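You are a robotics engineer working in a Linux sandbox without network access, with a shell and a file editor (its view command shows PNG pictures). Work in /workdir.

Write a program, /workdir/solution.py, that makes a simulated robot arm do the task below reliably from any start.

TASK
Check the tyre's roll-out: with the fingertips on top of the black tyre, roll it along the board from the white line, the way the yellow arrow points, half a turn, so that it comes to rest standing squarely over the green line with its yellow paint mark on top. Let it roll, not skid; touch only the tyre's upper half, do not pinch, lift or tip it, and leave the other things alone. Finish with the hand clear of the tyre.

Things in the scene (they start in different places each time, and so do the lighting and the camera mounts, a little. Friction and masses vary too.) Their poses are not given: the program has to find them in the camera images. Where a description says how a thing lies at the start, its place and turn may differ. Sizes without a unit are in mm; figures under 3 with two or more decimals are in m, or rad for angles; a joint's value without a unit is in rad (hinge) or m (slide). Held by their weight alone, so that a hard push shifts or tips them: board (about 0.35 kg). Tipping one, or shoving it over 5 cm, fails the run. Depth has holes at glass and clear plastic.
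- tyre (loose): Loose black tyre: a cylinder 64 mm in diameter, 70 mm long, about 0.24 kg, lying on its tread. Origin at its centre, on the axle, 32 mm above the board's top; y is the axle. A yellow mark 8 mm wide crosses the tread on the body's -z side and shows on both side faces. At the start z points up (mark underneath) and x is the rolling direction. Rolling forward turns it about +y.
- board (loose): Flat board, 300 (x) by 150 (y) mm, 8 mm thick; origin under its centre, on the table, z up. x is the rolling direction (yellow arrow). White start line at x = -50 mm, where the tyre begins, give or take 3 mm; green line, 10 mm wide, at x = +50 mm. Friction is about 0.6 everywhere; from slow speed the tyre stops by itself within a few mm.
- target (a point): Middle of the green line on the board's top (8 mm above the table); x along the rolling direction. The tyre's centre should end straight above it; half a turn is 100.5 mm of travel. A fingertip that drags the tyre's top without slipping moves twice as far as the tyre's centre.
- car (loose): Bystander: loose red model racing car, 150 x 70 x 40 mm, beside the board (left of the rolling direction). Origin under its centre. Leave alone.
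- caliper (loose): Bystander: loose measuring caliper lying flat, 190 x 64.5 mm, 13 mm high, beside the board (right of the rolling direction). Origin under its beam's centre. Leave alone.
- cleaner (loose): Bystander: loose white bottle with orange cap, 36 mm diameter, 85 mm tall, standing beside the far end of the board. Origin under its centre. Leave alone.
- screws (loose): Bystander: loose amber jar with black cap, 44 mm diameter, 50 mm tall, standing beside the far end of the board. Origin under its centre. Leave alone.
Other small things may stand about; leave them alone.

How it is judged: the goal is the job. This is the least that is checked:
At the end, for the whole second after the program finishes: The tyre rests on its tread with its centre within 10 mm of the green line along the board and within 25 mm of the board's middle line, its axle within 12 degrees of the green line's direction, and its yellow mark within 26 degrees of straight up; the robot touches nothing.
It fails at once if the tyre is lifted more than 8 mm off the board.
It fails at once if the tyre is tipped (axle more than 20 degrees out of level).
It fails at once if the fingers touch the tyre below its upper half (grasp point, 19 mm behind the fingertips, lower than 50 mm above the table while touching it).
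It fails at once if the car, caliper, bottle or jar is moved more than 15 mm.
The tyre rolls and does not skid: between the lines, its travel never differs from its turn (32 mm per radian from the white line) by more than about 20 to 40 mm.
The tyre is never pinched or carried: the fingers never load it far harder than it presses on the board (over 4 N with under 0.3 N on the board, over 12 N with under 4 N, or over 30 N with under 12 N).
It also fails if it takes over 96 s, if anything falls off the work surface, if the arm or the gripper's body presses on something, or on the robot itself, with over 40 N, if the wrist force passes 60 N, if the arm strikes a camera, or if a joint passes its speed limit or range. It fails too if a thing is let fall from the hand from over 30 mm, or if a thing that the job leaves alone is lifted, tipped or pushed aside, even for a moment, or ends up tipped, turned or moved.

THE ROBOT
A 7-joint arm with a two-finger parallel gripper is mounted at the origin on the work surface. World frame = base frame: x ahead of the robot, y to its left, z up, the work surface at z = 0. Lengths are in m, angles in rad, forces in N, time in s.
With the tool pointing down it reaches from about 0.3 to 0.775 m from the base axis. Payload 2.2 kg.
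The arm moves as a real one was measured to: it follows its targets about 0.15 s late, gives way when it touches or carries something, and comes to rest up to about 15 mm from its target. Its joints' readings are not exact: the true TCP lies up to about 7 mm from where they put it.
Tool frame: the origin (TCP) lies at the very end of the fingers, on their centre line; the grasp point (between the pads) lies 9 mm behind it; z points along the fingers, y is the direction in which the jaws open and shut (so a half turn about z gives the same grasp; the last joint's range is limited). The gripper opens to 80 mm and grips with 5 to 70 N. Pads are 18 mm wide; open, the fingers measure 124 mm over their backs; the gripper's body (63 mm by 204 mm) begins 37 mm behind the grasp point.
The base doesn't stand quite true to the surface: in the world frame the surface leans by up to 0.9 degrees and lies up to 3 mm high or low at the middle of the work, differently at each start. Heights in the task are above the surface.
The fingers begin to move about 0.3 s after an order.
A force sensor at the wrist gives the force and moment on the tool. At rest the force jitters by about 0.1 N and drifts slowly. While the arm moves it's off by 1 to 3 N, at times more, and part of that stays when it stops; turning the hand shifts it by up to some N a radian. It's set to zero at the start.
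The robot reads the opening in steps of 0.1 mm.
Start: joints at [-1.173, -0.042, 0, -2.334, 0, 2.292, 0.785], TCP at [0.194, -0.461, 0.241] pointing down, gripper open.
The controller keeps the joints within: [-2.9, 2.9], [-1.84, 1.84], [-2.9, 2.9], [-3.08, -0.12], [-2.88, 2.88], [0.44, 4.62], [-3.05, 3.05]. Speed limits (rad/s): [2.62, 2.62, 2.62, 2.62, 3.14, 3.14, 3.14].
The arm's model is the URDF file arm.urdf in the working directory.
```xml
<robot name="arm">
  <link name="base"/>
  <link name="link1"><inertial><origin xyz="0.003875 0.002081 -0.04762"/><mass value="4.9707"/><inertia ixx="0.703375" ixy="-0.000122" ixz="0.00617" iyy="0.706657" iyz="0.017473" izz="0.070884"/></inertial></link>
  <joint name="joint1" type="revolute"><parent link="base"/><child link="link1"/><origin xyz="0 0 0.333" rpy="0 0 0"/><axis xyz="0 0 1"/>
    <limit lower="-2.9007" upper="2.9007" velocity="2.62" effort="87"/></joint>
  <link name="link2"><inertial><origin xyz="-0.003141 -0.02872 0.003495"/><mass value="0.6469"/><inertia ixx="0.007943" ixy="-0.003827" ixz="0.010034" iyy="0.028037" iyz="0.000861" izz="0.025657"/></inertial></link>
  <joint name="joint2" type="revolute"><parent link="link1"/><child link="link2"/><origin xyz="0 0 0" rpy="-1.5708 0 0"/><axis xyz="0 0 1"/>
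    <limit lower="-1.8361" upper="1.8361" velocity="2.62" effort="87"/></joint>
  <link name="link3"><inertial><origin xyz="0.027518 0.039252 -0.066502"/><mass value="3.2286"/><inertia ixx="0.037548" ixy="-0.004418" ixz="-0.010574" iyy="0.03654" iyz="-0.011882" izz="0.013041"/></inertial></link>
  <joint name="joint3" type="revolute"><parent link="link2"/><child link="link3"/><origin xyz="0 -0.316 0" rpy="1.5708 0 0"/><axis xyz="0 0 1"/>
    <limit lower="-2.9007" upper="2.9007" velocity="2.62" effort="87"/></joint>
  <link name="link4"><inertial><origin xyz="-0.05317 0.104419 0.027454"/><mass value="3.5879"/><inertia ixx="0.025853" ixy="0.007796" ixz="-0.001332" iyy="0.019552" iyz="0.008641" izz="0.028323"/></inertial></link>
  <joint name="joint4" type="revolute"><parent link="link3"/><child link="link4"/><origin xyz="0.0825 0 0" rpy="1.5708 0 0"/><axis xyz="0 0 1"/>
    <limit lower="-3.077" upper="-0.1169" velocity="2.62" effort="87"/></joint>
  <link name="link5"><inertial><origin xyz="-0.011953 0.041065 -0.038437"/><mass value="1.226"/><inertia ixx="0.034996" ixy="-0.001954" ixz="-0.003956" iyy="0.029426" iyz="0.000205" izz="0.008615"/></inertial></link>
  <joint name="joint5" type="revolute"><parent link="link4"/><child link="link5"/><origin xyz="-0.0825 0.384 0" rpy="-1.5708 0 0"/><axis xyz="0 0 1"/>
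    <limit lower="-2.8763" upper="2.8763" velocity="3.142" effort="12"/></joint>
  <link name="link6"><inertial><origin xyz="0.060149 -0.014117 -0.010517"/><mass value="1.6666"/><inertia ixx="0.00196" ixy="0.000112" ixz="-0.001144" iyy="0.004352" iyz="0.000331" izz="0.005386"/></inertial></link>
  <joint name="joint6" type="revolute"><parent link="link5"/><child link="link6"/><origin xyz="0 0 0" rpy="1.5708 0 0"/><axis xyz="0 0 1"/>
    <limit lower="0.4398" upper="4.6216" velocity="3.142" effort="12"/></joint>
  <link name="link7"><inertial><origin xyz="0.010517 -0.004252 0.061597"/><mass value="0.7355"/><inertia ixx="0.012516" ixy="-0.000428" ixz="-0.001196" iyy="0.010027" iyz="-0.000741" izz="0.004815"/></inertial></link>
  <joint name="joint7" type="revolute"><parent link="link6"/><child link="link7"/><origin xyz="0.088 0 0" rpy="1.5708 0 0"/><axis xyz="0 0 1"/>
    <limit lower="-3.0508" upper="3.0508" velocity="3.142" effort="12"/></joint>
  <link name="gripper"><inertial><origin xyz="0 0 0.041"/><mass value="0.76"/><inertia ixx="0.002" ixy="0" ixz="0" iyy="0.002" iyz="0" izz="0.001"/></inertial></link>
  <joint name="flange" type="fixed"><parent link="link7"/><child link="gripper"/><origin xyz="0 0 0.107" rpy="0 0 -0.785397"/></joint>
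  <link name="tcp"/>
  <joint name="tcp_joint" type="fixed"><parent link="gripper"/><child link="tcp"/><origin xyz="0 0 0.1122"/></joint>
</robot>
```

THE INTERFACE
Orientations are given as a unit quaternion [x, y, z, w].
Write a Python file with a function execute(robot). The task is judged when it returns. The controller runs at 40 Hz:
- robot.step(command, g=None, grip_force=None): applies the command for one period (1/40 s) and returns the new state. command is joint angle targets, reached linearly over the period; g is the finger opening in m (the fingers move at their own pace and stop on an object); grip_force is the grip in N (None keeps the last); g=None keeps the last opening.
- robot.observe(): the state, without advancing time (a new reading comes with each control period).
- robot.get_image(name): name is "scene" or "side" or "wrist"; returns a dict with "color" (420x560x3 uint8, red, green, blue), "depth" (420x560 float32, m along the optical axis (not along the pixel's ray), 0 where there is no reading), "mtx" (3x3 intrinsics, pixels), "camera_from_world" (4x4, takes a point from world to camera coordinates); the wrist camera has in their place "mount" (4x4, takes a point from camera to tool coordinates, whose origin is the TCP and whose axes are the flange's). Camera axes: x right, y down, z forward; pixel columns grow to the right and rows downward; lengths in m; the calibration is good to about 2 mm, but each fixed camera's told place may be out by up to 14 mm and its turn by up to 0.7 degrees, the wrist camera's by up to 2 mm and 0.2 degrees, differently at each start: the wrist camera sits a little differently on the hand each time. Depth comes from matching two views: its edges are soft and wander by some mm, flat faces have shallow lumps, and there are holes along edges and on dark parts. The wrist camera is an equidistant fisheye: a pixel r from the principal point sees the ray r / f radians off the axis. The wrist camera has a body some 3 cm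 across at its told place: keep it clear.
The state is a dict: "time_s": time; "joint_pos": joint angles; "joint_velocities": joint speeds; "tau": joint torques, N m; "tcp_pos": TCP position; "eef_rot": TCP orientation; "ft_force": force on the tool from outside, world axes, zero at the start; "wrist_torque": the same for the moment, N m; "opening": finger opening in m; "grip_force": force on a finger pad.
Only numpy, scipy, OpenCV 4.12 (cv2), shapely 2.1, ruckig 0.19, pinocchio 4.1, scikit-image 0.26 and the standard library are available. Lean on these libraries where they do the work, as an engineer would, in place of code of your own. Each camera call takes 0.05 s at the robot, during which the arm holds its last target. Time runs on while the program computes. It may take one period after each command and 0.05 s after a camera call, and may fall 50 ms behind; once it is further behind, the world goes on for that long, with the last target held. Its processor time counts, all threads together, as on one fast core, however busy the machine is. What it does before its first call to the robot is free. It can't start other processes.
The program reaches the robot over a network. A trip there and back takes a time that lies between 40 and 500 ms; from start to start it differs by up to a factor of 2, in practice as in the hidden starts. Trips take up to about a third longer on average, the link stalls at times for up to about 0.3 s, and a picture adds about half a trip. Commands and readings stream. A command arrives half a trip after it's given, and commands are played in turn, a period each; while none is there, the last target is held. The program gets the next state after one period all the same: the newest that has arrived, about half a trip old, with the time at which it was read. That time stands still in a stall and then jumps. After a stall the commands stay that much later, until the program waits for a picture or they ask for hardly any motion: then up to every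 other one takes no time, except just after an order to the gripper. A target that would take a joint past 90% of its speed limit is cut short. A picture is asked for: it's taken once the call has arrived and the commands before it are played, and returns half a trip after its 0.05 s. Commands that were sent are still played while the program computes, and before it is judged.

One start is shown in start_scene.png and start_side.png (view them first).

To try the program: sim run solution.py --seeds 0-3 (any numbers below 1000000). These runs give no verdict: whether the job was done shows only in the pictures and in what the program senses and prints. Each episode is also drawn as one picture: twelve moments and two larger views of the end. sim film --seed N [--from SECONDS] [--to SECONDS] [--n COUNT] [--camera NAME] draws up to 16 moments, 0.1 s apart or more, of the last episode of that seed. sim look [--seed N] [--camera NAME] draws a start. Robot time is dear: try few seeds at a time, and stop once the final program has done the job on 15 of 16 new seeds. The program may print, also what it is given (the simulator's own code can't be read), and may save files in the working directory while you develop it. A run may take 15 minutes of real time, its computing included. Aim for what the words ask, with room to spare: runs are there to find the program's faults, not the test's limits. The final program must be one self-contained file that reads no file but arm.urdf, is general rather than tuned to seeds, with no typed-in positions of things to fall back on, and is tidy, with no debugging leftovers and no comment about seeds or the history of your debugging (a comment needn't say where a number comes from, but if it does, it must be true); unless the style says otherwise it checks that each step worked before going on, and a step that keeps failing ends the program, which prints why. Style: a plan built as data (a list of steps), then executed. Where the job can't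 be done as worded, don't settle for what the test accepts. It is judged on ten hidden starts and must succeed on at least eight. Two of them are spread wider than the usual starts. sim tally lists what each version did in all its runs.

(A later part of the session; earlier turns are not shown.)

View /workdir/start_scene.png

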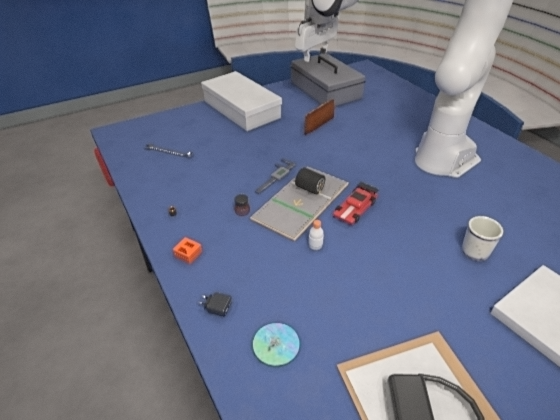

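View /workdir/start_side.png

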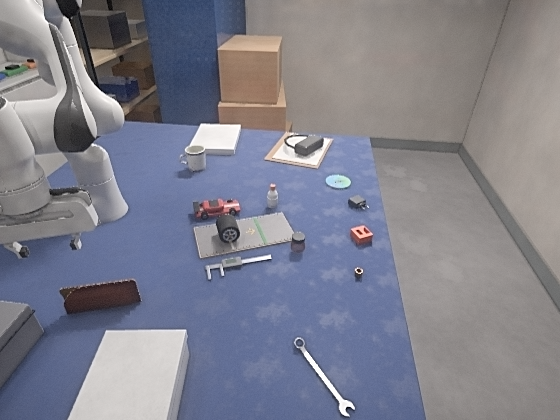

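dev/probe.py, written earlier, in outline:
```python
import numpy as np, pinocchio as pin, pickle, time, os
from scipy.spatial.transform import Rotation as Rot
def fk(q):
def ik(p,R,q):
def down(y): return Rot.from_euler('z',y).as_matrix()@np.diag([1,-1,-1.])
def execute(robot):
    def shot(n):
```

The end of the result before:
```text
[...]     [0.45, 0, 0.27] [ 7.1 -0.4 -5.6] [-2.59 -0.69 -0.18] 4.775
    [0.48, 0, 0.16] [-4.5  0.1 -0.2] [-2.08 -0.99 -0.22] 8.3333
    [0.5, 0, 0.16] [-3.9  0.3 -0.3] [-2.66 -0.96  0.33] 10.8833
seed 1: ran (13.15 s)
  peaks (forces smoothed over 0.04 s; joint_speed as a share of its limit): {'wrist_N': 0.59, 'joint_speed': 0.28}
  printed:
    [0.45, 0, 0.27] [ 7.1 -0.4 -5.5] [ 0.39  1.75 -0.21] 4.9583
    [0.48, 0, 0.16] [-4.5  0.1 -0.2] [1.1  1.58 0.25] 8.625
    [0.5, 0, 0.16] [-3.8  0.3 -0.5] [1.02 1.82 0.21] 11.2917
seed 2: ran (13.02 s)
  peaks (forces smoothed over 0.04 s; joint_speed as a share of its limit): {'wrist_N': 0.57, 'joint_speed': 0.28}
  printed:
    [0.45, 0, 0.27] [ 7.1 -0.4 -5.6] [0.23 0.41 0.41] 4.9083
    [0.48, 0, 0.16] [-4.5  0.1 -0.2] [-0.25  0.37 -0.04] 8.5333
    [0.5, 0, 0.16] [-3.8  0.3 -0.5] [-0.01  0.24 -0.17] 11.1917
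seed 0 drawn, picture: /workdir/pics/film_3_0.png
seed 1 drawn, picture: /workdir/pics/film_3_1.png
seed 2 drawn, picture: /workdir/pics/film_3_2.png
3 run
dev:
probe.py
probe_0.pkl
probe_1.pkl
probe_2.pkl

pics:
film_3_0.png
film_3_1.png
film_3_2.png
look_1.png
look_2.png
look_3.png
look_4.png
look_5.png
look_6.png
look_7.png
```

```bash
cd /workdir; cat > /tmp/v.py <<'EOF'
import pickle,cv2,numpy as np
np.set_printoptions(precision=4,suppress=True,linewidth=170)
rows=[]
for k in range(3):
    o=pickle.load(open(f'dev/probe_{k}.pkl','rb'))
    r=[]
    for n,im,s in o['im'][2:4]:
        r+= [im['color'][...,::-1], cv2.applyColorMap(np.clip(im['depth']/0.45*255,0,255).astype('u1'),cv2.COLORMAP_JET)]
    rows.append(np.hstack([r[0],r[2],r[3]]))
    if k==0:
        for n,im,s in o['im'][:3]: print(n,{a:b for a,b in im.items() if a not in('color','depth')})
        print(s)
        for q,s in o['log'][::10]: print(round(s['time_s'],3),np.array(s['joint_pos'])-q,np.round(s['ft_force'],1),s['opening'])
cv2.imwrite('/tmp/m.png',np.vstack(rows))
EOF
python3 /tmp/v.py
```

View /tmp/m.png

```text
scene {'mtx': array([[419.413 ,   0.    , 283.5174],
       [  0.    , 419.413 , 210.849 ],
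       [  0.    ,   0.    ,   1.    ]]), 'camera_from_world': array([[-0.8738,  0.486 ,  0.0166,  0.5141],
       [ 0.312 ,  0.5865, -0.7475, -0.1675],
       [-0.373 , -0.6479, -0.6641,  1.3373],
       [ 0.    ,  0.    ,  0.    ,  1.    ]])}
side {'mtx': array([[362.0849,   0.    , 277.421 ],
       [  0.    , 362.0849, 214.2229],
       [  0.    ,   0.    ,   1.    ]]), 'camera_from_world': array([[ 0.9949,  0.0927, -0.0388, -0.6002],
       [ 0.0225, -0.582 , -0.8128,  0.0257],
       [-0.0979,  0.8079, -0.5812,  1.2337],
       [ 0.    ,  0.    ,  0.    ,  1.    ]])}
wrist {'mtx': array([[325.1923,   0.    , 277.4391],
       [  0.    , 325.1923, 212.6135],
       [  0.    ,   0.    ,   1.    ]]), 'mount': array([[ 0.0006, -0.9396, -0.3423,  0.0744],
       [ 1.    ,  0.0007, -0.0001, -0.0135],
       [ 0.0004, -0.3423,  0.9396, -0.0924],
       [ 0.    ,  0.    ,  0.    ,  1.    ]])}
{'time_s': 5.4, 'joint_pos': array([-0.0228, -0.2017,  0.023 , -2.4474, -0.    ,  2.2466,  0.8013]), 'joint_velocities': array([ 0.0012, -0.0004,  0.0003, -0.0001,  0.0002, -0.0011, -0.0004]), 'tau': array([  1.1635, -24.3613,  -1.2575,  21.2934,   0.3908,   1.7043,  -0.3622]), 'tcp_pos': array([ 0.4571, -0.0004,  0.2645]), 'eef_rot': array([ 1.    , -0.0081,  0.0004,  0.0023]), 'ft_force': array([ 0.4637,  1.7056, -0.2065]), 'wrist_torque': array([0.0302, 0.0094, 0.0258]), 'grip_force': 0.0, 'opening': 0.000448}
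0.767 [-0. -0.  0.  0. -0.  0.  0.] [ 0.   0.1 -0. ] 0.080528
1.008 [-0.0078  0.0013 -0.      0.0008 -0.      0.0004 -0.    ] [-0.1 -0.  -0. ] 0.080528
1.258 [-0.0475  0.0077  0.0001  0.0048  0.      0.0025 -0.    ] [-0.1  0.2  0.1] 0.080528
1.508 [-0.1234  0.0214  0.0056  0.0138 -0.      0.0069  0.    ] [-0.5 -0.   0.1] 0.062272
1.758 [-0.2013  0.0423  0.0122  0.0274 -0.      0.0136  0.    ] [-0.9 -0.3 -0.1] 0.037296
2.017 [-0.2632  0.0681  0.0189  0.0439 -0.      0.0222  0.0015] [-0.3 -0.2 -0.7] 0.011536
2.258 [-0.308   0.0822  0.0249  0.0534 -0.      0.0285  0.008 ] [ 1.8  0.9 -0.3] 0.000448
2.508 [-0.3169  0.0828  0.0289  0.0548 -0.      0.0276  0.0134] [0.7 1.5 0.5] 0.000448
2.767 [-0.2868  0.0785  0.0304  0.0515 -0.      0.0259  0.0157] [0.3 1.2 0.7] 0.000448
3.008 [-0.2406  0.0706  0.0307  0.0456  0.      0.0236  0.0159] [0.1 1.8 0. ] 0.000448
3.258 [-0.1708  0.0575  0.0307  0.0359 -0.      0.0205  0.0159] [ 1.4  2.4 -0.5] 0.000448
3.517 [-0.0965  0.0431  0.0307  0.0252 -0.      0.0176  0.0159] [-0.3  2.3  0.1] 0.000448
3.742 [-0.0483  0.0336  0.0303  0.018  -0.      0.016   0.0159] [ 1.2  2.4 -0.1] 0.000448
4.008 [-0.0246  0.0291  0.0255  0.0144 -0.      0.0157  0.0159] [ 0.5  2.1 -0.2] 0.000448
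4.25 [-0.0229  0.029   0.023   0.0141  0.      0.0157  0.0159] [ 0.6  1.6 -0.3] 0.000448
4.508 [-0.0227  0.029   0.0229  0.0141 -0.      0.0157  0.0159] [ 0.5  1.7 -0.3] 0.000448
4.767 [-0.0227  0.029   0.0229  0.0141 -0.      0.0157  0.0159] [ 0.5  1.9 -0.3] 0.000448
5.45 [-0.0227  0.0289  0.0229  0.0141 -0.      0.0157  0.0159] [ 0.4  1.7 -0.2] 0.000448
5.7 [-0.0227  0.0212  0.0229  0.0141 -0.      0.008   0.0159] [ 0.5  1.7 -0.2] 0.000448
5.958 [-0.0227 -0.0094  0.0229  0.0136  0.     -0.0224  0.0159] [ 0.3  1.8 -0.2] 0.000448
6.2 [-0.0227 -0.0634  0.0229  0.0081 -0.     -0.0762  0.0159] [0.3 2.1 0.1] 0.000448
6.45 [-0.0227 -0.1123  0.0229  0.0017  0.     -0.1321  0.0159] [0.9 1.8 0.2] 0.000448
6.7 [-0.0227 -0.1132  0.0229  0.0007  0.     -0.1356  0.0159] [-0.3  0.6  0.5] 0.000448
6.958 [-0.0227 -0.0872  0.0228  0.0005  0.     -0.1108  0.0159] [0.2 2.2 0.2] 0.000448
7.192 [-0.0227 -0.0526  0.0227  0.0004  0.     -0.0761  0.0159] [ 0.6  1.9 -0.4] 0.000448
7.458 [-0.0227 -0.0148  0.0226  0.0004  0.     -0.0374  0.0159] [ 0.6  1.8 -0. ] 0.000448
7.7 [-0.0227 -0.0036  0.0226  0.0004  0.     -0.0247  0.0159] [ 1.   1.6 -0.1] 0.000448
7.95 [-0.0227 -0.0035  0.0226  0.0004  0.     -0.0238  0.0159] [1.  1.7 0.2] 0.000448
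8.192 [-0.0227 -0.0035  0.0226  0.0004  0.     -0.0238  0.0159] [1.  1.8 0.2] 0.000448
8.45 [-0.0227 -0.0035  0.0226  0.0004  0.     -0.0238  0.0159] [1.  1.7 0.2] 0.000448
9.15 [-0.0227 -0.0037  0.0226  0.0001  0.     -0.0237  0.0159] [1.  1.7 0.3] 0.000448
9.392 [-0.0227 -0.0132  0.0226 -0.013   0.     -0.0202  0.0159] [1.  1.7 0.3] 0.000448
9.642 [-0.0227 -0.035   0.0226 -0.0428  0.     -0.0114  0.0159] [0.8 1.7 0.2] 0.000448
9.892 [-0.0227 -0.0443  0.0226 -0.052   0.     -0.0054  0.0159] [ 0.4  1.7 -0.2] 0.000448
10.142 [-0.0227 -0.0236  0.0226 -0.0269  0.     -0.0046  0.0159] [1.3 1.4 0.4] 0.000448
10.383 [-0.0227 -0.0077  0.0226 -0.0097  0.     -0.0046  0.0159] [0.9 1.7 0.1] 0.000448
10.642 [-0.0227 -0.0059  0.0225 -0.008   0.     -0.0046  0.0159] [0.9 1.8 0.2] 0.000448
10.892 [-0.0227 -0.0059  0.0225 -0.008   0.     -0.0046  0.0159] [0.9 1.9 0.2] 0.000448
11.142 [-0.0227 -0.0059  0.0225 -0.008   0.     -0.0046  0.0159] [1.  1.9 0.2] 0.000448
```

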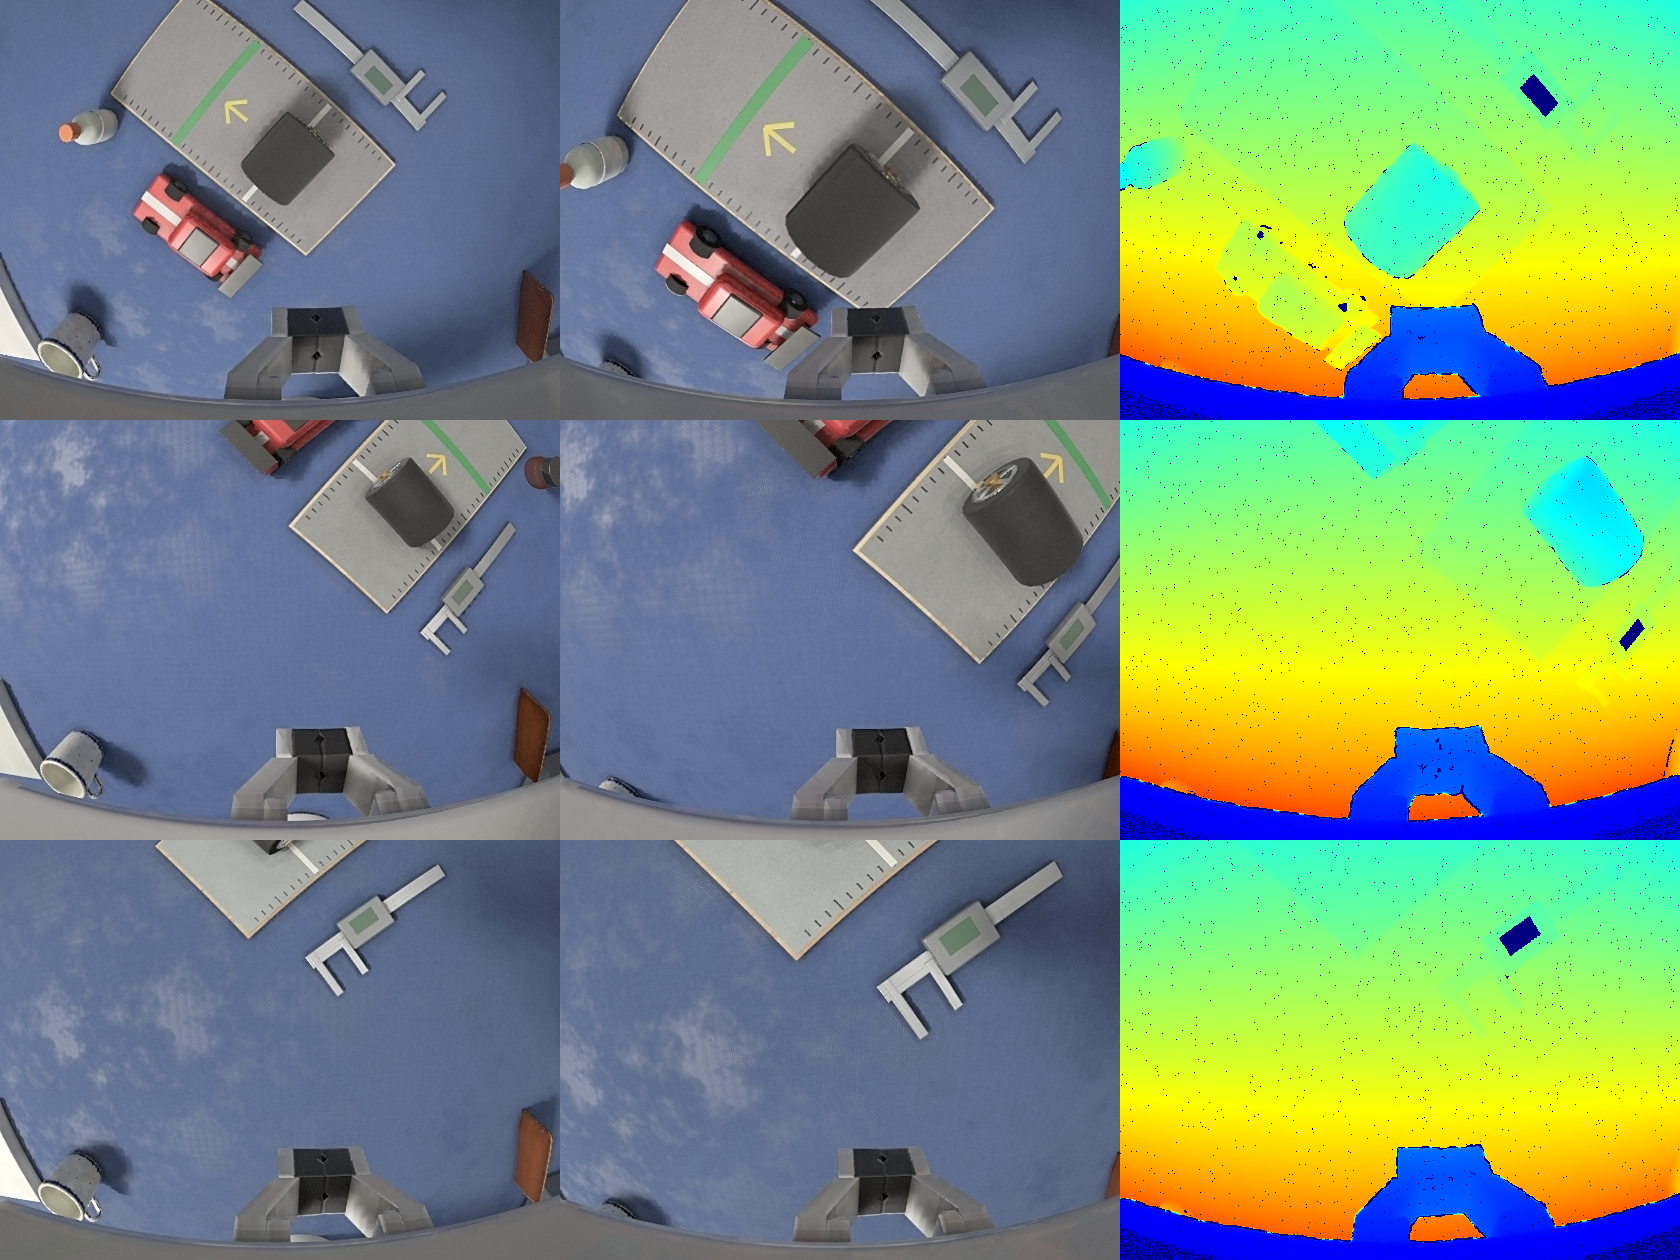

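```bash
cd /workdir; cat > /tmp/id.py <<'EOF'
import pickle,numpy as np,sys,pinocchio as pin
sys.path.insert(0,'dev'); from probe import *
np.set_printoptions(precision=3,suppress=True,linewidth=190)
o=pickle.load(open('dev/probe_0.pkl','rb'))
L=o['log']
for i in range(0,len(L),12):
    qc,s=L[i]; q=s['joint_pos']; g=pin.computeGeneralizedGravity(model,data,q).copy()
    J=pin.computeFrameJacobian(model,data,q,F,pin.LOCAL_WORLD_ALIGNED)
    K=np.diag([40,30,50,25,35,25,10.])+J.T@np.diag([750,750,750,15,15,15.])@J
    K2=np.diag([40,30,50,25,35,25,10.])+J.T@np.diag([400,400,400,15,15,15.])@J
    print(round(s['time_s'],2),s['tau']-g,K2@(qc-q),s['joint_velocities'].round(2))
for k in range(3):
    L=pickle.load(open(f'dev/probe_{k}.pkl','rb'))['log']
    for i in (168,297,386): print(k,(L[i][1]['joint_pos']-L[i][0])*1000)
EOF
python3 /tmp/id.py
```

```text
0.77 [ 0.335 -0.127  0.32   0.242  0.006  0.018  0.049] [ 0.002  0.002  0.001 -0.002  0.    -0.001 -0.   ] [ 0.  0.  0. -0. -0.  0.  0.]
1.06 [ 0.317 -0.009  0.32   0.145 -0.011 -0.006  0.058] [ 1.95  -0.116  1.435 -0.057  0.143 -0.049 -0.189] [-0.  0.  0. -0.  0.  0.  0.]
1.36 [ 1.857  0.005  1.322  0.006  0.012 -0.072 -0.021] [11.523 -0.75   8.362 -0.252  0.84  -0.264 -1.111] [ 0.01  0.    0.03  0.   -0.   -0.   -0.  ]
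1.66 [ 2.324 -0.975  1.685 -0.032  0.154 -0.201  0.165] [25.332 -1.953 17.885 -0.755  1.828 -0.74  -2.418] [ 0.22  0.    0.03 -0.    0.    0.   -0.  ]
1.96 [ 2.506 -3.067  1.824 -0.1    0.326 -0.466  0.339] [37.552 -3.707 26.251 -1.409  2.685 -1.397 -3.588] [ 0.44 -0.    0.03 -0.01  0.    0.    0.01]
2.26 [ 2.122 -3.232  1.492 -0.187  0.39  -0.711  0.324] [44.471 -4.614 30.569 -2.064  3.124 -1.975 -4.445] [ 0.63 -0.1   0.02 -0.06  0.   -0.04  0.03]
2.57 [ 1.604 -2.899  1.048 -0.26   0.448 -0.717  0.33 ] [43.184 -4.339 28.818 -2.235  3.109 -1.987 -4.542] [ 0.73 -0.12  0.01 -0.08 -0.   -0.04  0.01]
2.87 [ 1.034 -2.838  0.397 -0.206  0.431 -0.71   0.326] [36.323 -3.953 23.367 -2.065  2.681 -1.836 -3.971] [ 0.7  -0.11  0.   -0.08  0.   -0.04 -0.  ]
3.15 [ 0.588 -2.661 -0.365 -0.107  0.342 -0.685  0.234] [26.403 -3.313 16.061 -1.704  1.961 -1.567 -3.008] [ 0.57 -0.1   0.   -0.07  0.   -0.03 -0.  ]
3.46 [ 0.355 -2.509 -1.212 -0.001  0.194 -0.675  0.05 ] [13.061 -2.463  6.658 -1.118  0.891 -1.179 -1.63 ] [ 0.36 -0.07 -0.   -0.05 -0.   -0.01  0.  ]
3.74 [ 0.395 -2.472 -1.631  0.041  0.025 -0.672 -0.15 ] [ 4.068 -1.887  0.514 -0.676  0.144 -0.913 -0.674] [ 0.16 -0.03 -0.01 -0.03  0.   -0.   -0.  ]
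4.05 [ 0.88  -2.549 -1.144  0.056 -0.096 -0.644 -0.336] [ 1.158 -1.695 -1.048 -0.488 -0.095 -0.825 -0.385] [ 0.02 -0.   -0.01 -0.    0.   -0.    0.  ]
4.36 [ 1.166 -2.561 -0.921  0.053 -0.103 -0.651 -0.352] [ 1.233 -1.701 -0.853 -0.474 -0.088 -0.82  -0.402] [ 0.  0.  0. -0.  0.  0. -0.]
4.66 [ 1.143 -2.535 -0.947  0.058 -0.1   -0.654 -0.363] [ 1.211 -1.7   -0.867 -0.475 -0.089 -0.82  -0.399] [0. 0. 0. 0. 0. 0. 0.]
4.96 [ 1.14  -2.578 -0.965  0.052 -0.105 -0.658 -0.353] [ 1.213 -1.7   -0.865 -0.475 -0.089 -0.82  -0.399] [-0. -0.  0.  0. -0.  0.  0.]
5.7 [ 1.144 -2.568 -0.95   0.049 -0.119 -0.662 -0.351] [ 1.215 -0.981 -0.861 -0.788 -0.086 -0.625 -0.4  ] [-0. -0. -0.  0.  0. -0. -0.]
6.0 [ 1.134 -1.86  -0.953 -0.103 -0.102 -0.485 -0.351] [ 1.234  2.632 -0.836 -2.265 -0.071  0.424 -0.402] [-0.    0.   -0.   -0.01  0.   -0.   -0.  ]
6.31 [ 1.111  1.454 -0.964 -0.241 -0.112  0.875 -0.341] [ 1.275  7.956 -0.788 -3.305 -0.044  2.866 -0.408] [-0.    0.05 -0.   -0.02 -0.   -0.   -0.  ]
6.61 [ 1.129  0.81  -0.961 -0.142 -0.128  1.028 -0.346] [ 1.272 10.028 -0.784 -3.56  -0.063  3.998 -0.406] [ 0.    0.27  0.   -0.   -0.    0.26  0.  ]
6.9 [ 1.118  0.124 -0.929  0.321 -0.159  1.034 -0.346] [ 1.235  8.317 -0.814 -2.798 -0.117  3.405 -0.4  ] [-0.    0.27 -0.    0.   -0.    0.27  0.  ]
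7.19 [ 1.133 -0.209 -0.913  0.719 -0.176  1.049 -0.343] [ 1.181  4.227 -0.864 -0.945 -0.168  2.391 -0.398] [ 0.   0.2 -0.  -0.  -0.   0.2  0. ]
7.49 [ 1.135 -0.395 -0.907  1.121 -0.213  1.044 -0.345] [ 1.137  0.217 -0.903  0.918 -0.201  1.569 -0.399] [-0.    0.08  0.   -0.   -0.    0.09  0.  ]
7.79 [ 1.142  0.003 -0.886  1.046 -0.218  1.045 -0.339] [ 1.126 -0.556 -0.914  1.205 -0.207  1.312 -0.4  ] [0. 0. 0. 0. 0. 0. 0.]
8.1 [ 1.148  0.009 -0.889  1.052 -0.21   1.039 -0.338] [ 1.126 -0.542 -0.914  1.185 -0.207  1.295 -0.399] [ 0.  0.  0. -0. -0.  0. -0.]
8.4 [ 1.147  0.004 -0.901  1.05  -0.212  1.041 -0.356] [ 1.126 -0.543 -0.913  1.186 -0.207  1.296 -0.4  ] [ 0.  0.  0.  0. -0.  0. -0.]
9.15 [ 1.141  0.001 -0.89   1.048 -0.205  1.039 -0.349] [ 1.127 -0.542 -0.912  1.208 -0.207  1.301 -0.399] [ 0. -0. -0. -0. -0.  0. -0.]
9.45 [ 1.139 -0.006 -0.895  1.067 -0.211  1.045 -0.347] [ 1.134 -0.543 -0.904  2.746 -0.202  1.664 -0.399] [-0. -0.  0. -0. -0. -0. -0.]
9.74 [ 1.155  0.474 -0.881  1.646 -0.2    1.021 -0.361] [ 1.15  -0.307 -0.888  5.305 -0.195  2.185 -0.399] [-0.    0.02 -0.    0.04  0.    0.    0.  ]
10.04 [ 1.143  0.412 -0.88   1.331 -0.213  0.691 -0.352] [ 1.124  0.173 -0.914  3.532 -0.204  1.418 -0.399] [-0.    0.1  -0.    0.12 -0.    0.    0.  ]
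10.35 [ 1.16  -0.015 -0.889  1.216 -0.22   0.44  -0.352] [ 1.1   -0.196 -0.94   1.301 -0.219  0.635 -0.401] [ 0.    0.04 -0.    0.04  0.   -0.    0.  ]
10.64 [ 1.143  0.119 -0.879  1.342 -0.221  0.44  -0.354] [ 1.101 -0.285 -0.939  1.106 -0.22   0.567 -0.401] [ 0. -0. -0.  0. -0.  0.  0.]
10.95 [ 1.154  0.113 -0.888  1.364 -0.216  0.438 -0.346] [ 1.099 -0.284 -0.941  1.104 -0.22   0.567 -0.401] [ 0.  0.  0.  0. -0. -0.  0.]
11.25 [ 1.156  0.12  -0.882  1.35  -0.216  0.456 -0.351] [ 1.099 -0.287 -0.941  1.107 -0.221  0.568 -0.401] [-0.  0. -0.  0. -0. -0.  0.]
0 [-22.713  28.947  22.913  14.119  -0.001  15.718  15.901]
0 [-22.74   -3.465  22.579   0.354   0.017 -23.774  15.88 ]
0 [-22.696  -5.911  22.533  -8.003   0.016  -4.623  15.882]
1 [-22.716  29.011  22.915  14.167  -0.008  15.707  15.903]
1 [-22.735  -3.51   22.576   0.306   0.018 -23.782  15.873]
1 [-22.71   -5.958  22.549  -8.023   0.018  -4.624  15.884]
2 [-22.717  28.999  22.916  14.156  -0.002  15.705  15.911]
2 [-22.742  -3.5    22.59    0.32    0.024 -23.781  15.891]
2 [-22.69   -6.555  22.566  -8.381   0.016  -4.63   15.882]
```

```bash
cd /workdir; cat > solution.py <<'EOF'
"""Roll the tyre half a turn, from the white line to the green line, with the fingertips.

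A fingertip is far shorter than the 100 mm of tread that has to pass under it, so the tyre is
rolled in short strokes: press lightly just behind the crown, drag forward twice the distance the
tyre is to travel, lift off just ahead of the crown. The wrist camera measures the tyre against
the green line after every stroke.

Positions on the board are in the *lane frame*: origin at the middle of the green line, x along
the rolling direction, z along the board's normal.
"""
from dataclasses import dataclass, field
from typing import Callable

import cv2
import numpy as np
import pinocchio as pin
from scipy.optimize import least_squares

cv2.setNumThreads(1)

# The things
RADIUS = 0.032
TYRE_LENGTH = 0.070
BOARD_THICKNESS = 0.008
LINE_SPACING = 0.100
TIP_HALF_LENGTH = 0.009

# The strokes
STROKES = 3
TRIMS = 2
MAX_ROLL = 0.042          # tyre travel in one stroke
TIP_GAP = 0.004           # finger opening
PRESS_FORCE = 6.0
TOUCH_FORCE = 1.5
OVERLOAD_FORCE = 22.0
FORCE_GAIN = 0.0012       # m/s per N; low enough for the slowest link
MAX_SINK = 0.024          # how far the target may go below the tyre's surface
DRAG_SPEED = 0.030        # mean
SURVEY_HEIGHT = 0.200     # fingertips above the board
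VIEW_HEIGHT = 2 * RADIUS + 0.035
APPROACH_GAP = 0.012

# What counts as done
STROKE_TOLERANCE = 0.008
TRIM_TOLERANCE = 0.003
GOAL_ALONG = 0.006
GOAL_ACROSS = 0.020
GOAL_SKEW = np.radians(9)
GOAL_MARK = np.radians(18)
LAST_STROKE_TIME = 74.0

# The arm: springs in joint space and at the tool, and dry friction in the joints
PERIOD = 1 / 40
JOINT_STIFFNESS = np.diag([40.0, 30.0, 50.0, 25.0, 35.0, 25.0, 10.0])
TOOL_STIFFNESS = np.diag([400.0, 400.0, 400.0, 15.0, 15.0, 15.0])
JOINT_FRICTION = np.array([1.1, 0.7, 0.0, 0.8, 0.0, 1.0, 0.38])
FRICTION_TRAVEL = 0.003   # rad over which the friction feed-forward builds up
MOVING_JOINTS = [0, 1, 3, 4, 5, 6]
JOINT_MARGIN = 0.05

UP = np.array([0.0, 0.0, 1.0])


class StepFailed(Exception):
    """A step did not do its job; it may be tried again."""


class Abort(Exception):
    """Going on would do harm."""


# ---------------------------------------------------------------- geometry

def frame(origin, forward, up=UP):
    """The pose at `origin` with z along `up` and x as near to `forward` as possible."""
    z = up / np.linalg.norm(up)
    y = np.cross(z, forward)
    y /= np.linalg.norm(y)
    return pin.SE3(np.column_stack([np.cross(y, z), y, z]), np.asarray(origin, float))


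def local(pose, points):
    return (points - pose.translation) @ pose.rotation


def heading(pose):
    return np.arctan2(pose.rotation[1, 0], pose.rotation[0, 0])


def principal_axes(points):
    """The centroid, and the axes as rows from the widest spread to the narrowest."""
    centre = points.mean(axis=0)
    return centre, np.linalg.eigh(np.cov((points - centre).T))[1].T[::-1]


def ease(duration):
    """Minimum-jerk progress from 0 to 1, one value per control period."""
    u = np.linspace(0, 1, int(np.ceil(duration / PERIOD)) + 1)[1:]
    return u ** 3 * (10 - 15 * u + 6 * u ** 2)


def tip_height(offset):
    """Height above the board of a fingertip resting on the tyre, `offset` from its crown."""
    overhang = np.clip(abs(offset) - TIP_HALF_LENGTH, 0.0, RADIUS / 2)
    return RADIUS + np.sqrt(RADIUS ** 2 - overhang ** 2)


# ---------------------------------------------------------------- vision

class View:
    """A picture's pixels as world points and rays, with masks for the colours that matter."""

    def __init__(self, image, camera, fisheye):
        depth, mtx = image["depth"], image["mtx"]
        rows, cols = np.indices(depth.shape)
        x, y = (cols - mtx[0, 2]) / mtx[0, 0], (rows - mtx[1, 2]) / mtx[1, 1]
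        if fisheye:
            angle = np.maximum(np.hypot(x, y), 1e-9)
            x, y = x * np.tan(angle) / angle, y * np.tan(angle) / angle
        self.eye = camera[:3, 3]
        self.rays = np.dstack([x, y, np.ones_like(x)]) @ camera[:3, :3].T
        self.points = self.eye + self.rays * depth[..., None]
        self.valid = depth > 0

        red, green, blue = np.moveaxis(image["color"].astype(float), 2, 0)
        self.brightness = np.maximum(np.maximum(red, green), blue)
        self.green = green - np.maximum(red, blue) > 0.08 * green + 3
        self.yellow = (np.minimum(red, green) - blue > 0.25 * self.brightness + 8) & (red > 0.9 * green)


def lane_candidates(view):
    """Rough (score, lane) pairs: a long thin green stripe with a tall dark thing to one side."""
    stripe_mask = view.green & view.valid & (np.abs(view.points[..., 2]) < 0.05)
    count, labels = cv2.connectedComponents(cv2.dilate(stripe_mask.astype(np.uint8), np.ones((5, 5))))
    points, brightness = view.points[view.valid], view.brightness[view.valid]
    for label in range(1, count):
        stripe = view.points[stripe_mask & (labels == label)]
        if len(stripe) < 15:
            continue
        centre, axes = principal_axes(stripe)
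        length, width = np.std((stripe - centre) @ axes[:2].T, axis=0) * np.sqrt(12)
        if not (0.05 < length < 0.20 and width < min(0.03, length / 3)):
            continue
        for side in (1, -1):
            lane = frame(centre, side * np.cross(axes[0], UP))
            x, y, z = local(lane, points).T
            near = (np.abs(x + LINE_SPACING) < 0.05) & (np.abs(y) < 0.08)
            board = (np.abs(x) < 0.05) & (np.abs(y) < 0.04) & (np.abs(z) < 0.02)
            tyre = near & (z > 0.040) & (z < 0.080) & (brightness < 0.7 * np.median(brightness[board]))
            if tyre.sum() >= 25:
                lane.translation = lane.act(np.array([0.0, np.median(y[tyre]), 0.0]))
                yield length * np.sqrt(tyre.sum()), lane


def measure_lane(view, guess, reach):
    """The lane frame from the board's plane and the green line, within `reach` of the guess."""
    x, y, z = np.moveaxis(local(guess, view.points), 2, 0)
    line = view.green & view.valid & (np.abs(x) < reach) & (np.abs(y) < 0.07 + reach) & (np.abs(z) < reach)
    _, labels, stats, _ = cv2.connectedComponentsWithStats(line.astype(np.uint8))
    areas = stats[:, cv2.CC_STAT_AREA]
    areas[0] = 0
    line &= areas[labels] > 0.15 * areas.max()
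    if line.sum() < 150:
        raise StepFailed("the green line is not in view")

    # Keep the stripe only: other green things may lie beside the board.
    pixels = view.points[line]
    dx, dy, x0, y0 = cv2.fitLine(pixels[:, :2].astype(np.float32), cv2.DIST_WELSCH, 0.006, 1e-4, 1e-3).ravel()
    normal = np.array([dy, -dx, 0.0])
    normal *= np.sign(normal @ guess.rotation[:, 0])
    on_stripe = np.abs((pixels - [x0, y0, 0.0]) @ normal) < 0.009
    centre = np.median(pixels[on_stripe], axis=0)
    rough = frame(centre, normal, guess.rotation[:, 2])
    if reach < 0.03:
        rough.translation = rough.act(np.array([0.0, local(rough, guess.translation)[1], 0.0]))

    points = view.points[view.valid][::3]
    x, y, z = local(rough, points).T
    board = points[(x > -0.19) & (x < 0.09) & (np.abs(y) < 0.055) & (np.abs(z) < 0.008)]
    if len(board) < 500:
        raise StepFailed("too little of the board is in view")
    for band in (0.003, 0.002, 0.0015):
        middle, axes = principal_axes(board)
        board = board[np.abs((board - middle) @ axes[2]) < band]
    up = axes[2] * np.sign(axes[2, 2])

    rays = view.rays[line][on_stripe]
    stripe = view.eye + rays * ((middle - view.eye) @ up / (rays @ up))[:, None]
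    centre, axes = principal_axes(stripe)
    across = np.cross(axes[0], up)
    lane = frame(centre, across * np.sign(across @ normal), up)
    ends = np.percentile(local(lane, stripe)[:, 1], [0.5, 99.5])
    whole = ends[1] - ends[0] > 0.125
    if not whole and ends[1] - ends[0] < 0.07:
        raise StepFailed("too little of the green line is in view")
    shift = ends.mean() if whole else local(lane, guess.translation)[1]
    lane.translation = lane.act(np.array([0.0, shift, 0.0]))
    return lane


@dataclass
class Tyre:
    """The tyre in the lane frame. `mark` is the paint's angle past the top, None when out of sight."""
    x: float
    y: float
    skew: float
    mark: float | None

    def __str__(self):
        mark = "out of sight" if self.mark is None else f"{np.degrees(self.mark):+.0f} deg from the top"
        return (f"tyre {1000 * self.x:+.1f} mm from the green line, {1000 * self.y:+.1f} mm off the middle, "
                f"skew {np.degrees(self.skew):+.1f} deg, mark {mark}")

    def pose(self, lane):
        """The world pose of the spot it stands on, x the way it rolls."""
        return lane * frame([self.x, self.y, 0.0], np.array([np.cos(self.skew), np.sin(self.skew), 0.0]))


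def measure_tyre(view, lane):
    """Fit a cylinder of the tyre's radius to what stands on the board."""
    points = local(lane, view.points)
    x, y, z = np.moveaxis(points, 2, 0)
    tall = view.valid & (x > -0.16) & (x < 0.07) & (np.abs(y) < 0.07) & (z > 0.042) & (z < 0.072)
    count, labels, stats, _ = cv2.connectedComponentsWithStats(tall.astype(np.uint8))
    if count < 2 or stats[1:, cv2.CC_STAT_AREA].max() < 800:
        raise StepFailed("the tyre is not in view")
    blob = labels == 1 + np.argmax(stats[1:, cv2.CC_STAT_AREA])
    shell = points[blob]

    def upright(p, pts):
        return local(frame([p[0], middle, p[1]], np.array([np.cos(p[2]), np.sin(p[2]), 0.0])), pts)

    def off_tread(p, pts):
        rel = upright(p, pts)
        return np.hypot(rel[:, 0], rel[:, 2]) - RADIUS

    middle = np.percentile(shell[:, 1], [2, 98]).mean()
    tread = shell[np.abs(shell[:, 1] - middle) < 0.38 * TYRE_LENGTH]
    tread = tread[::1 + len(tread) // 2500]
    fit = least_squares(off_tread, [np.median(tread[:, 0]), RADIUS, 0.0], args=(tread,),
                        loss="soft_l1", f_scale=0.0007, x_scale=[0.001, 0.001, 0.03])
    if np.median(np.abs(fit.fun)) > 0.0015 or abs(fit.x[1] - RADIUS) > 0.006:
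        raise StepFailed("what stands on the board does not look like the tyre on its tread")

    paint = upright(fit.x, points[blob & view.yellow])
    paint = paint[np.abs(paint[:, 1]) < 0.38 * TYRE_LENGTH]
    mark = np.median(np.arctan2(paint[:, 0], paint[:, 2])) if len(paint) > 100 else None
    return Tyre(fit.x[0], middle, fit.x[2], mark)


# ---------------------------------------------------------------- arm

class Arm:
    """Streams tool-down targets, with feed-forward against the joints' dry friction."""

    def __init__(self, robot):
        self.robot = robot
        self.model = pin.buildModelFromUrdf("arm.urdf")
        self.data = self.model.createData()
        self.tcp = self.model.getFrameId("tcp")
        self.state = robot.observe()
        self.start_time = self.state["time_s"]
        self.q = np.array(self.state["joint_pos"], float)
        self.target = self.pose(self.q).translation
        self.yaw = heading(self.pose(self.q))
        self.slip = np.zeros(7)
        self.trip = 0.5

    @property
    def position(self):
        return np.array(self.state["tcp_pos"])

    @property
    def force(self):
        return np.array(self.state["ft_force"])

    @property
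    def elapsed(self):
        return self.state["time_s"] - self.start_time

    def pose(self, q):
        pin.framesForwardKinematics(self.model, self.data, q)
        return self.data.oMf[self.tcp].copy()

    def jacobian(self, q):
        return pin.computeFrameJacobian(self.model, self.data, q, self.tcp, pin.LOCAL_WORLD_ALIGNED)

    def solve(self, position, yaw, q):
        """Joint angles near `q` with the tool pointing down."""
        rotation = pin.rpy.rpyToMatrix(np.pi, 0.0, yaw)
        q = q.copy()
        for _ in range(60):
            pose = self.pose(q)
            error = np.r_[position - pose.translation, pin.log3(rotation @ pose.rotation.T)]
            if np.linalg.norm(error) < 1e-5:
                break
            change = np.linalg.lstsq(self.jacobian(q)[:, MOVING_JOINTS], error, rcond=1e-4)[0]
            q[MOVING_JOINTS] += change * min(1.0, 0.3 / np.abs(change).max())
        room = np.minimum(q - self.model.lowerPositionLimit, self.model.upperPositionLimit - q)
        if np.linalg.norm(error) > 1e-3 or room.min() < JOINT_MARGIN:
            raise StepFailed(f"{np.round(position, 3)} is out of reach")
        return q

    def send(self, q):
        self.slip = np.clip(self.slip + (q - self.q) / FRICTION_TRAVEL, -1, 1)
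        self.q = q
        jacobian = self.jacobian(q)
        stiffness = JOINT_STIFFNESS + jacobian.T @ TOOL_STIFFNESS @ jacobian
        self.state = self.robot.step(q + np.linalg.solve(stiffness, JOINT_FRICTION * self.slip), g=TIP_GAP)

    def aim(self, position):
        """One control period towards a nearby position."""
        self.send(self.solve(position, self.yaw, self.q))
        self.target = position

    def line(self, position, speed=0.06):
        start = self.target
        for s in ease(max(0.5, np.linalg.norm(position - start) / speed)):
            self.aim(start + s * (position - start))

    def swing(self, position, yaw):
        """A long move, straight in joint space."""
        seed = self.q.copy()
        seed[0] = np.arctan2(position[1], position[0])
        seed[6] = (np.pi / 4 + seed[0] - yaw + np.pi) % (2 * np.pi) - np.pi
        start, goal = self.q, self.solve(position, yaw, seed)
        for s in ease(max(1.0, np.abs(goal - start).max() / 0.55)):
            self.send(start + s * (goal - start))
        self.target, self.yaw = position, yaw

    def settle(self):
        """Hold the target until the readings show the arm at rest."""
        earliest = self.state["time_s"] + self.trip + 0.2
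        for _ in range(int(3.0 / PERIOD)):
            self.send(self.q)
            if self.state["time_s"] > earliest and np.abs(self.state["joint_velocities"]).max() < 0.008:
                return

    def picture(self, name):
        """A camera's view; the time the call takes tells the link's round trip."""
        asked = self.robot.observe()["time_s"]
        image = self.robot.get_image(name)
        self.state = self.robot.observe()
        self.trip = min(self.trip, max(0.05, self.state["time_s"] - asked - 0.05))
        if name == "wrist":
            return View(image, self.pose(np.array(self.state["joint_pos"])).homogeneous @ image["mount"], True)
        return View(image, np.linalg.inv(image["camera_from_world"]), False)


class Contact:
    """Fingertips on the tyre, in the frame of the spot where the tyre stood before the stroke."""

    def __init__(self, arm, spot, offset):
        self.arm, self.spot = arm, spot
        self.zero = arm.force
        self.x, self.y, _ = local(spot, arm.target)
        self.landing = offset
        self.landed = False
        self.sink = local(spot, arm.target)[2] - local(spot, arm.position)[2]
        self.sink = 0.002 - self.sink

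    @property
    def load(self):
        return (self.arm.force - self.zero) @ self.spot.rotation[:, 2]

    @property
    def tip(self):
        return local(self.spot, self.arm.position)

    def tick(self, offset):
        """One period of force control, with the fingertips `offset` from the tyre's crown."""
        if np.linalg.norm(self.arm.force - self.zero) > OVERLOAD_FORCE:
            raise Abort("the hand met too much force")
        self.sink = min(self.sink + FORCE_GAIN * (PRESS_FORCE - self.load) * PERIOD, MAX_SINK)
        self.arm.aim(self.spot.act(np.array([self.x, self.y, tip_height(offset) - self.sink])))

    def press(self):
        """Come down on the tyre and note where the fingertips landed."""
        offset = self.landing
        self.arm.line(self.spot.act(np.array([self.x, self.y, tip_height(offset) - self.sink])), speed=0.02)
        for _ in range(int(5.0 / PERIOD)):
            self.tick(offset)
            if self.load < TOUCH_FORCE:
                self.landing = self.tip[0]
            elif self.load > 0.6 * PRESS_FORCE:
                return
        raise StepFailed("the fingertips did not find the tyre")

    def drag(self, roll):
        """Roll the tyre by `roll`: its top, and the fingertips with it, go twice as far."""
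        start, end = self.x, self.landing + 2 * roll
        way = end - self.tip[0]
        for s in ease(max(0.8, abs(way) / DRAG_SPEED)):
            self.x = start + s * way
            self.tick(self.landing + s * roll)
        for _ in range(int((self.arm.trip + 0.3) / PERIOD)):
            self.tick(self.landing + roll)
        if self.load < TOUCH_FORCE:
            raise StepFailed("the fingertips lost the tyre")


# ---------------------------------------------------------------- steps

class Job:
    """What is known so far, and the actions and checks that the plan is made of."""

    def __init__(self, robot):
        self.arm = Arm(robot)
        self.guesses = []
        self.lane = None
        self.tyre = None

    def look(self, guess, reach=0.02):
        self.tyre = None
        for _ in range(int(0.4 / PERIOD)):
            self.arm.send(self.arm.q)
        view = self.arm.picture("wrist")
        lane = measure_lane(view, guess, reach)
        self.lane, self.tyre = lane, measure_tyre(view, lane)

    def rise(self, height):
        """Straight up to `height` above the board, gently while the tyre may be touched."""
        x, y, z = local(self.lane, self.arm.target)
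        if z < height - 0.005:
            self.arm.line(self.lane.act(np.array([x, y, height])), speed=0.04 if z < 2 * RADIUS else 0.08)

    def find_board(self):
        found = [pair for name in ("scene", "side") for pair in lane_candidates(self.arm.picture(name))]
        self.guesses = [lane for _, lane in sorted(found, key=lambda pair: -pair[0])]

    def survey(self):
        guess = self.guesses[0]
        self.guesses = self.guesses[1:] + [guess]
        position = guess.act(np.array([-0.75 * LINE_SPACING, 0.0, 0.0]))
        position[2] = BOARD_THICKNESS + SURVEY_HEIGHT
        self.arm.swing(position, heading(guess))
        self.look(guess, reach=0.06)

    def view_from(self, x, y):
        """Look at the tyre, thought to be at (x, y), from where a full stroke would start."""
        position = self.lane.act(np.array([x - LINE_SPACING / STROKES / 2, y, VIEW_HEIGHT]))
        self.arm.line(position, speed=0.08)
        self.look(self.lane)

    def close_in(self):
        self.view_from(*self.expected)

    def roll_to(self, x, tolerance):
        if self.tyre is None:
            self.view_from(*self.expected)
        if abs(x - self.tyre.x) <= tolerance:
            return
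        if self.arm.elapsed > LAST_STROKE_TIME:
            raise Abort("no time is left for another stroke")
        roll = np.clip(x - self.tyre.x, -MAX_ROLL, MAX_ROLL)
        spot = self.tyre.pose(self.lane)
        self.expected = local(self.lane, spot.act(np.array([roll, 0.0, 0.0])))[:2]
        self.tyre = None

        above = spot.act(np.array([-roll / 2, 0.0, 2 * RADIUS + APPROACH_GAP]))
        self.arm.line(above + self.arm.target - self.arm.position, speed=0.04)
        self.arm.settle()
        contact = Contact(self.arm, spot, -roll / 2)
        try:
            contact.press()
            contact.drag(roll)
        finally:
            self.rise(VIEW_HEIGHT)
        self.view_from(*self.expected)

    def withdraw(self):
        self.rise(VIEW_HEIGHT + 0.04)
        self.look(self.lane)

    def check_found(self):
        if not self.guesses:
            raise StepFailed("no green line with a tyre beside it shows in the fixed cameras")

    def check_at(self, x, tolerance):
        self.expected = (self.tyre.x, self.tyre.y)
        if abs(self.tyre.skew) > np.radians(20):
            raise Abort(f"the tyre stands askew: {self.tyre}")
        if abs(self.tyre.x - x) > tolerance:
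            raise StepFailed(f"expected it at {1000 * x:+.0f} mm: {self.tyre}")

    def check_done(self):
        tyre = self.tyre
        if (abs(tyre.x) > GOAL_ALONG or abs(tyre.y) > GOAL_ACROSS or abs(tyre.skew) > GOAL_SKEW
                or tyre.mark is None or abs(tyre.mark) > GOAL_MARK):
            raise StepFailed(f"it does not stand as asked: {tyre}")


@dataclass
class Step:
    name: str
    action: Callable
    check: Callable
    args: tuple = ()
    check_args: tuple = ()
    tries: int = 3


def build_plan():
    stations = np.linspace(-LINE_SPACING, 0.0, STROKES + 1)
    at_start = (stations[0], 0.015)
    return [
        Step("find the board", Job.find_board, Job.check_found),
        Step("survey it from above", Job.survey, Job.check_at, check_args=at_start),
        Step("close in on the tyre", Job.close_in, Job.check_at, check_args=at_start),
        *(Step(f"stroke {n}", Job.roll_to, Job.check_at, (x, STROKE_TOLERANCE), (x, STROKE_TOLERANCE))
          for n, x in enumerate(stations[1:], 1)),
        Step("trim onto the line", Job.roll_to, Job.check_at, (0.0, TRIM_TOLERANCE), (0.0, GOAL_ALONG), TRIMS),
        Step("withdraw and inspect", Job.withdraw, Job.check_done, tries=2),
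    ]


def run_step(job, step):
    for attempt in range(1, step.tries + 1):
        try:
            step.action(job, *step.args)
            step.check(job, *step.check_args)
        except StepFailed as failure:
            print(f"{step.name}, try {attempt}: {failure}")
        else:
            print(f"{job.arm.elapsed:5.1f} s  {step.name}: {job.tyre or 'ok'}")
            return
    raise Abort(f"'{step.name}' failed {step.tries} times")


def execute(robot):
    plan = build_plan()
    job = Job(robot)
    try:
        for step in plan:
            run_step(job, step)
    except Abort as reason:
        print(f"Stopped: {reason}")
    else:
        print("Done.")
EOF
cat > /tmp/t.py <<'EOF'
import pickle,sys,time,numpy as np
sys.path.insert(0,'.');sys.path.insert(0,'dev')
import solution as S; from probe import fk
np.set_printoptions(precision=4,suppress=True)
for k in range(3):
    o=pickle.load(open(f'dev/probe_{k}.pkl','rb')); C=[]
    for n,im,s in o['im']:
        t=time.time()
        if n!='wrist':
            v=S.View(im,np.linalg.inv(im['camera_from_world']),False)
            for sc,l in S.lane_candidates(v): print(k,n,round(sc,2),l.translation,np.degrees(S.heading(l)).round(1),time.time()-t); C.append((sc,l))
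        else:
            v=S.View(im,fk(s['joint_pos']).homogeneous@im['mount'],True)
            try:
                l=S.measure_lane(v,max(C,key=lambda p:p[0])[1],0.06); print(k,n,l.translation,np.degrees(S.heading(l)).round(1),l.rotation[:,2],S.measure_tyre(v,l),time.time()-t)
            except S.StepFailed as e: print(k,e)
EOF
python3 /tmp/t.py
```

```text
0 scene 2.68 [ 0.5432  0.0809 -0.0032] 47.0 0.05827498435974121
0 side 1.91 [0.5504 0.0696 0.    ] 46.0 0.02192234992980957
0 wrist [0.5414 0.0775 0.012 ] 47.7 [0.0005 0.0123 0.9999] tyre -101.2 mm from the green line, -2.1 mm off the middle, skew -1.4 deg, mark out of sight 0.034993886947631836
0 wrist [0.5405 0.0795 0.0117] 47.9 [0.0002 0.0098 1.    ] tyre -101.3 mm from the green line, -2.7 mm off the middle, skew -0.7 deg, mark out of sight 0.03485560417175293
0 wrist [0.5405 0.0787 0.0115] 47.9 [-0.0003  0.0106  0.9999] tyre -101.2 mm from the green line, -2.8 mm off the middle, skew -0.7 deg, mark out of sight 0.03856539726257324
1 scene 2.35 [ 0.6233 -0.1597 -0.0095] -42.7 0.050119876861572266
1 wrist [ 0.6394 -0.1737  0.0128] -40.4 [-0.0164  0.0032  0.9999] tyre -99.1 mm from the green line, -12.8 mm off the middle, skew -2.6 deg, mark out of sight 0.034630537033081055
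1 wrist [ 0.6378 -0.1722  0.012 ] -40.1 [-0.0167  0.0002  0.9999] tyre -99.1 mm from the green line, -10.4 mm off the middle, skew -2.7 deg, mark out of sight 0.033019065856933594
1 wrist [ 0.6228 -0.1909  0.0117] -40.4 [-0.0159  0.0015  0.9999] tyre -99.4 mm from the green line, +12.7 mm off the middle, skew -2.5 deg, mark out of sight 0.03127598762512207
2 scene 2.93 [ 0.7168 -0.0454  0.0163] -50.0 0.01999974250793457
2 side 1.75 [ 0.7077 -0.0586  0.0066] -49.6 0.017238140106201172
2 the green line is not in view
2 the green line is not in view
2 the green line is not in view
```

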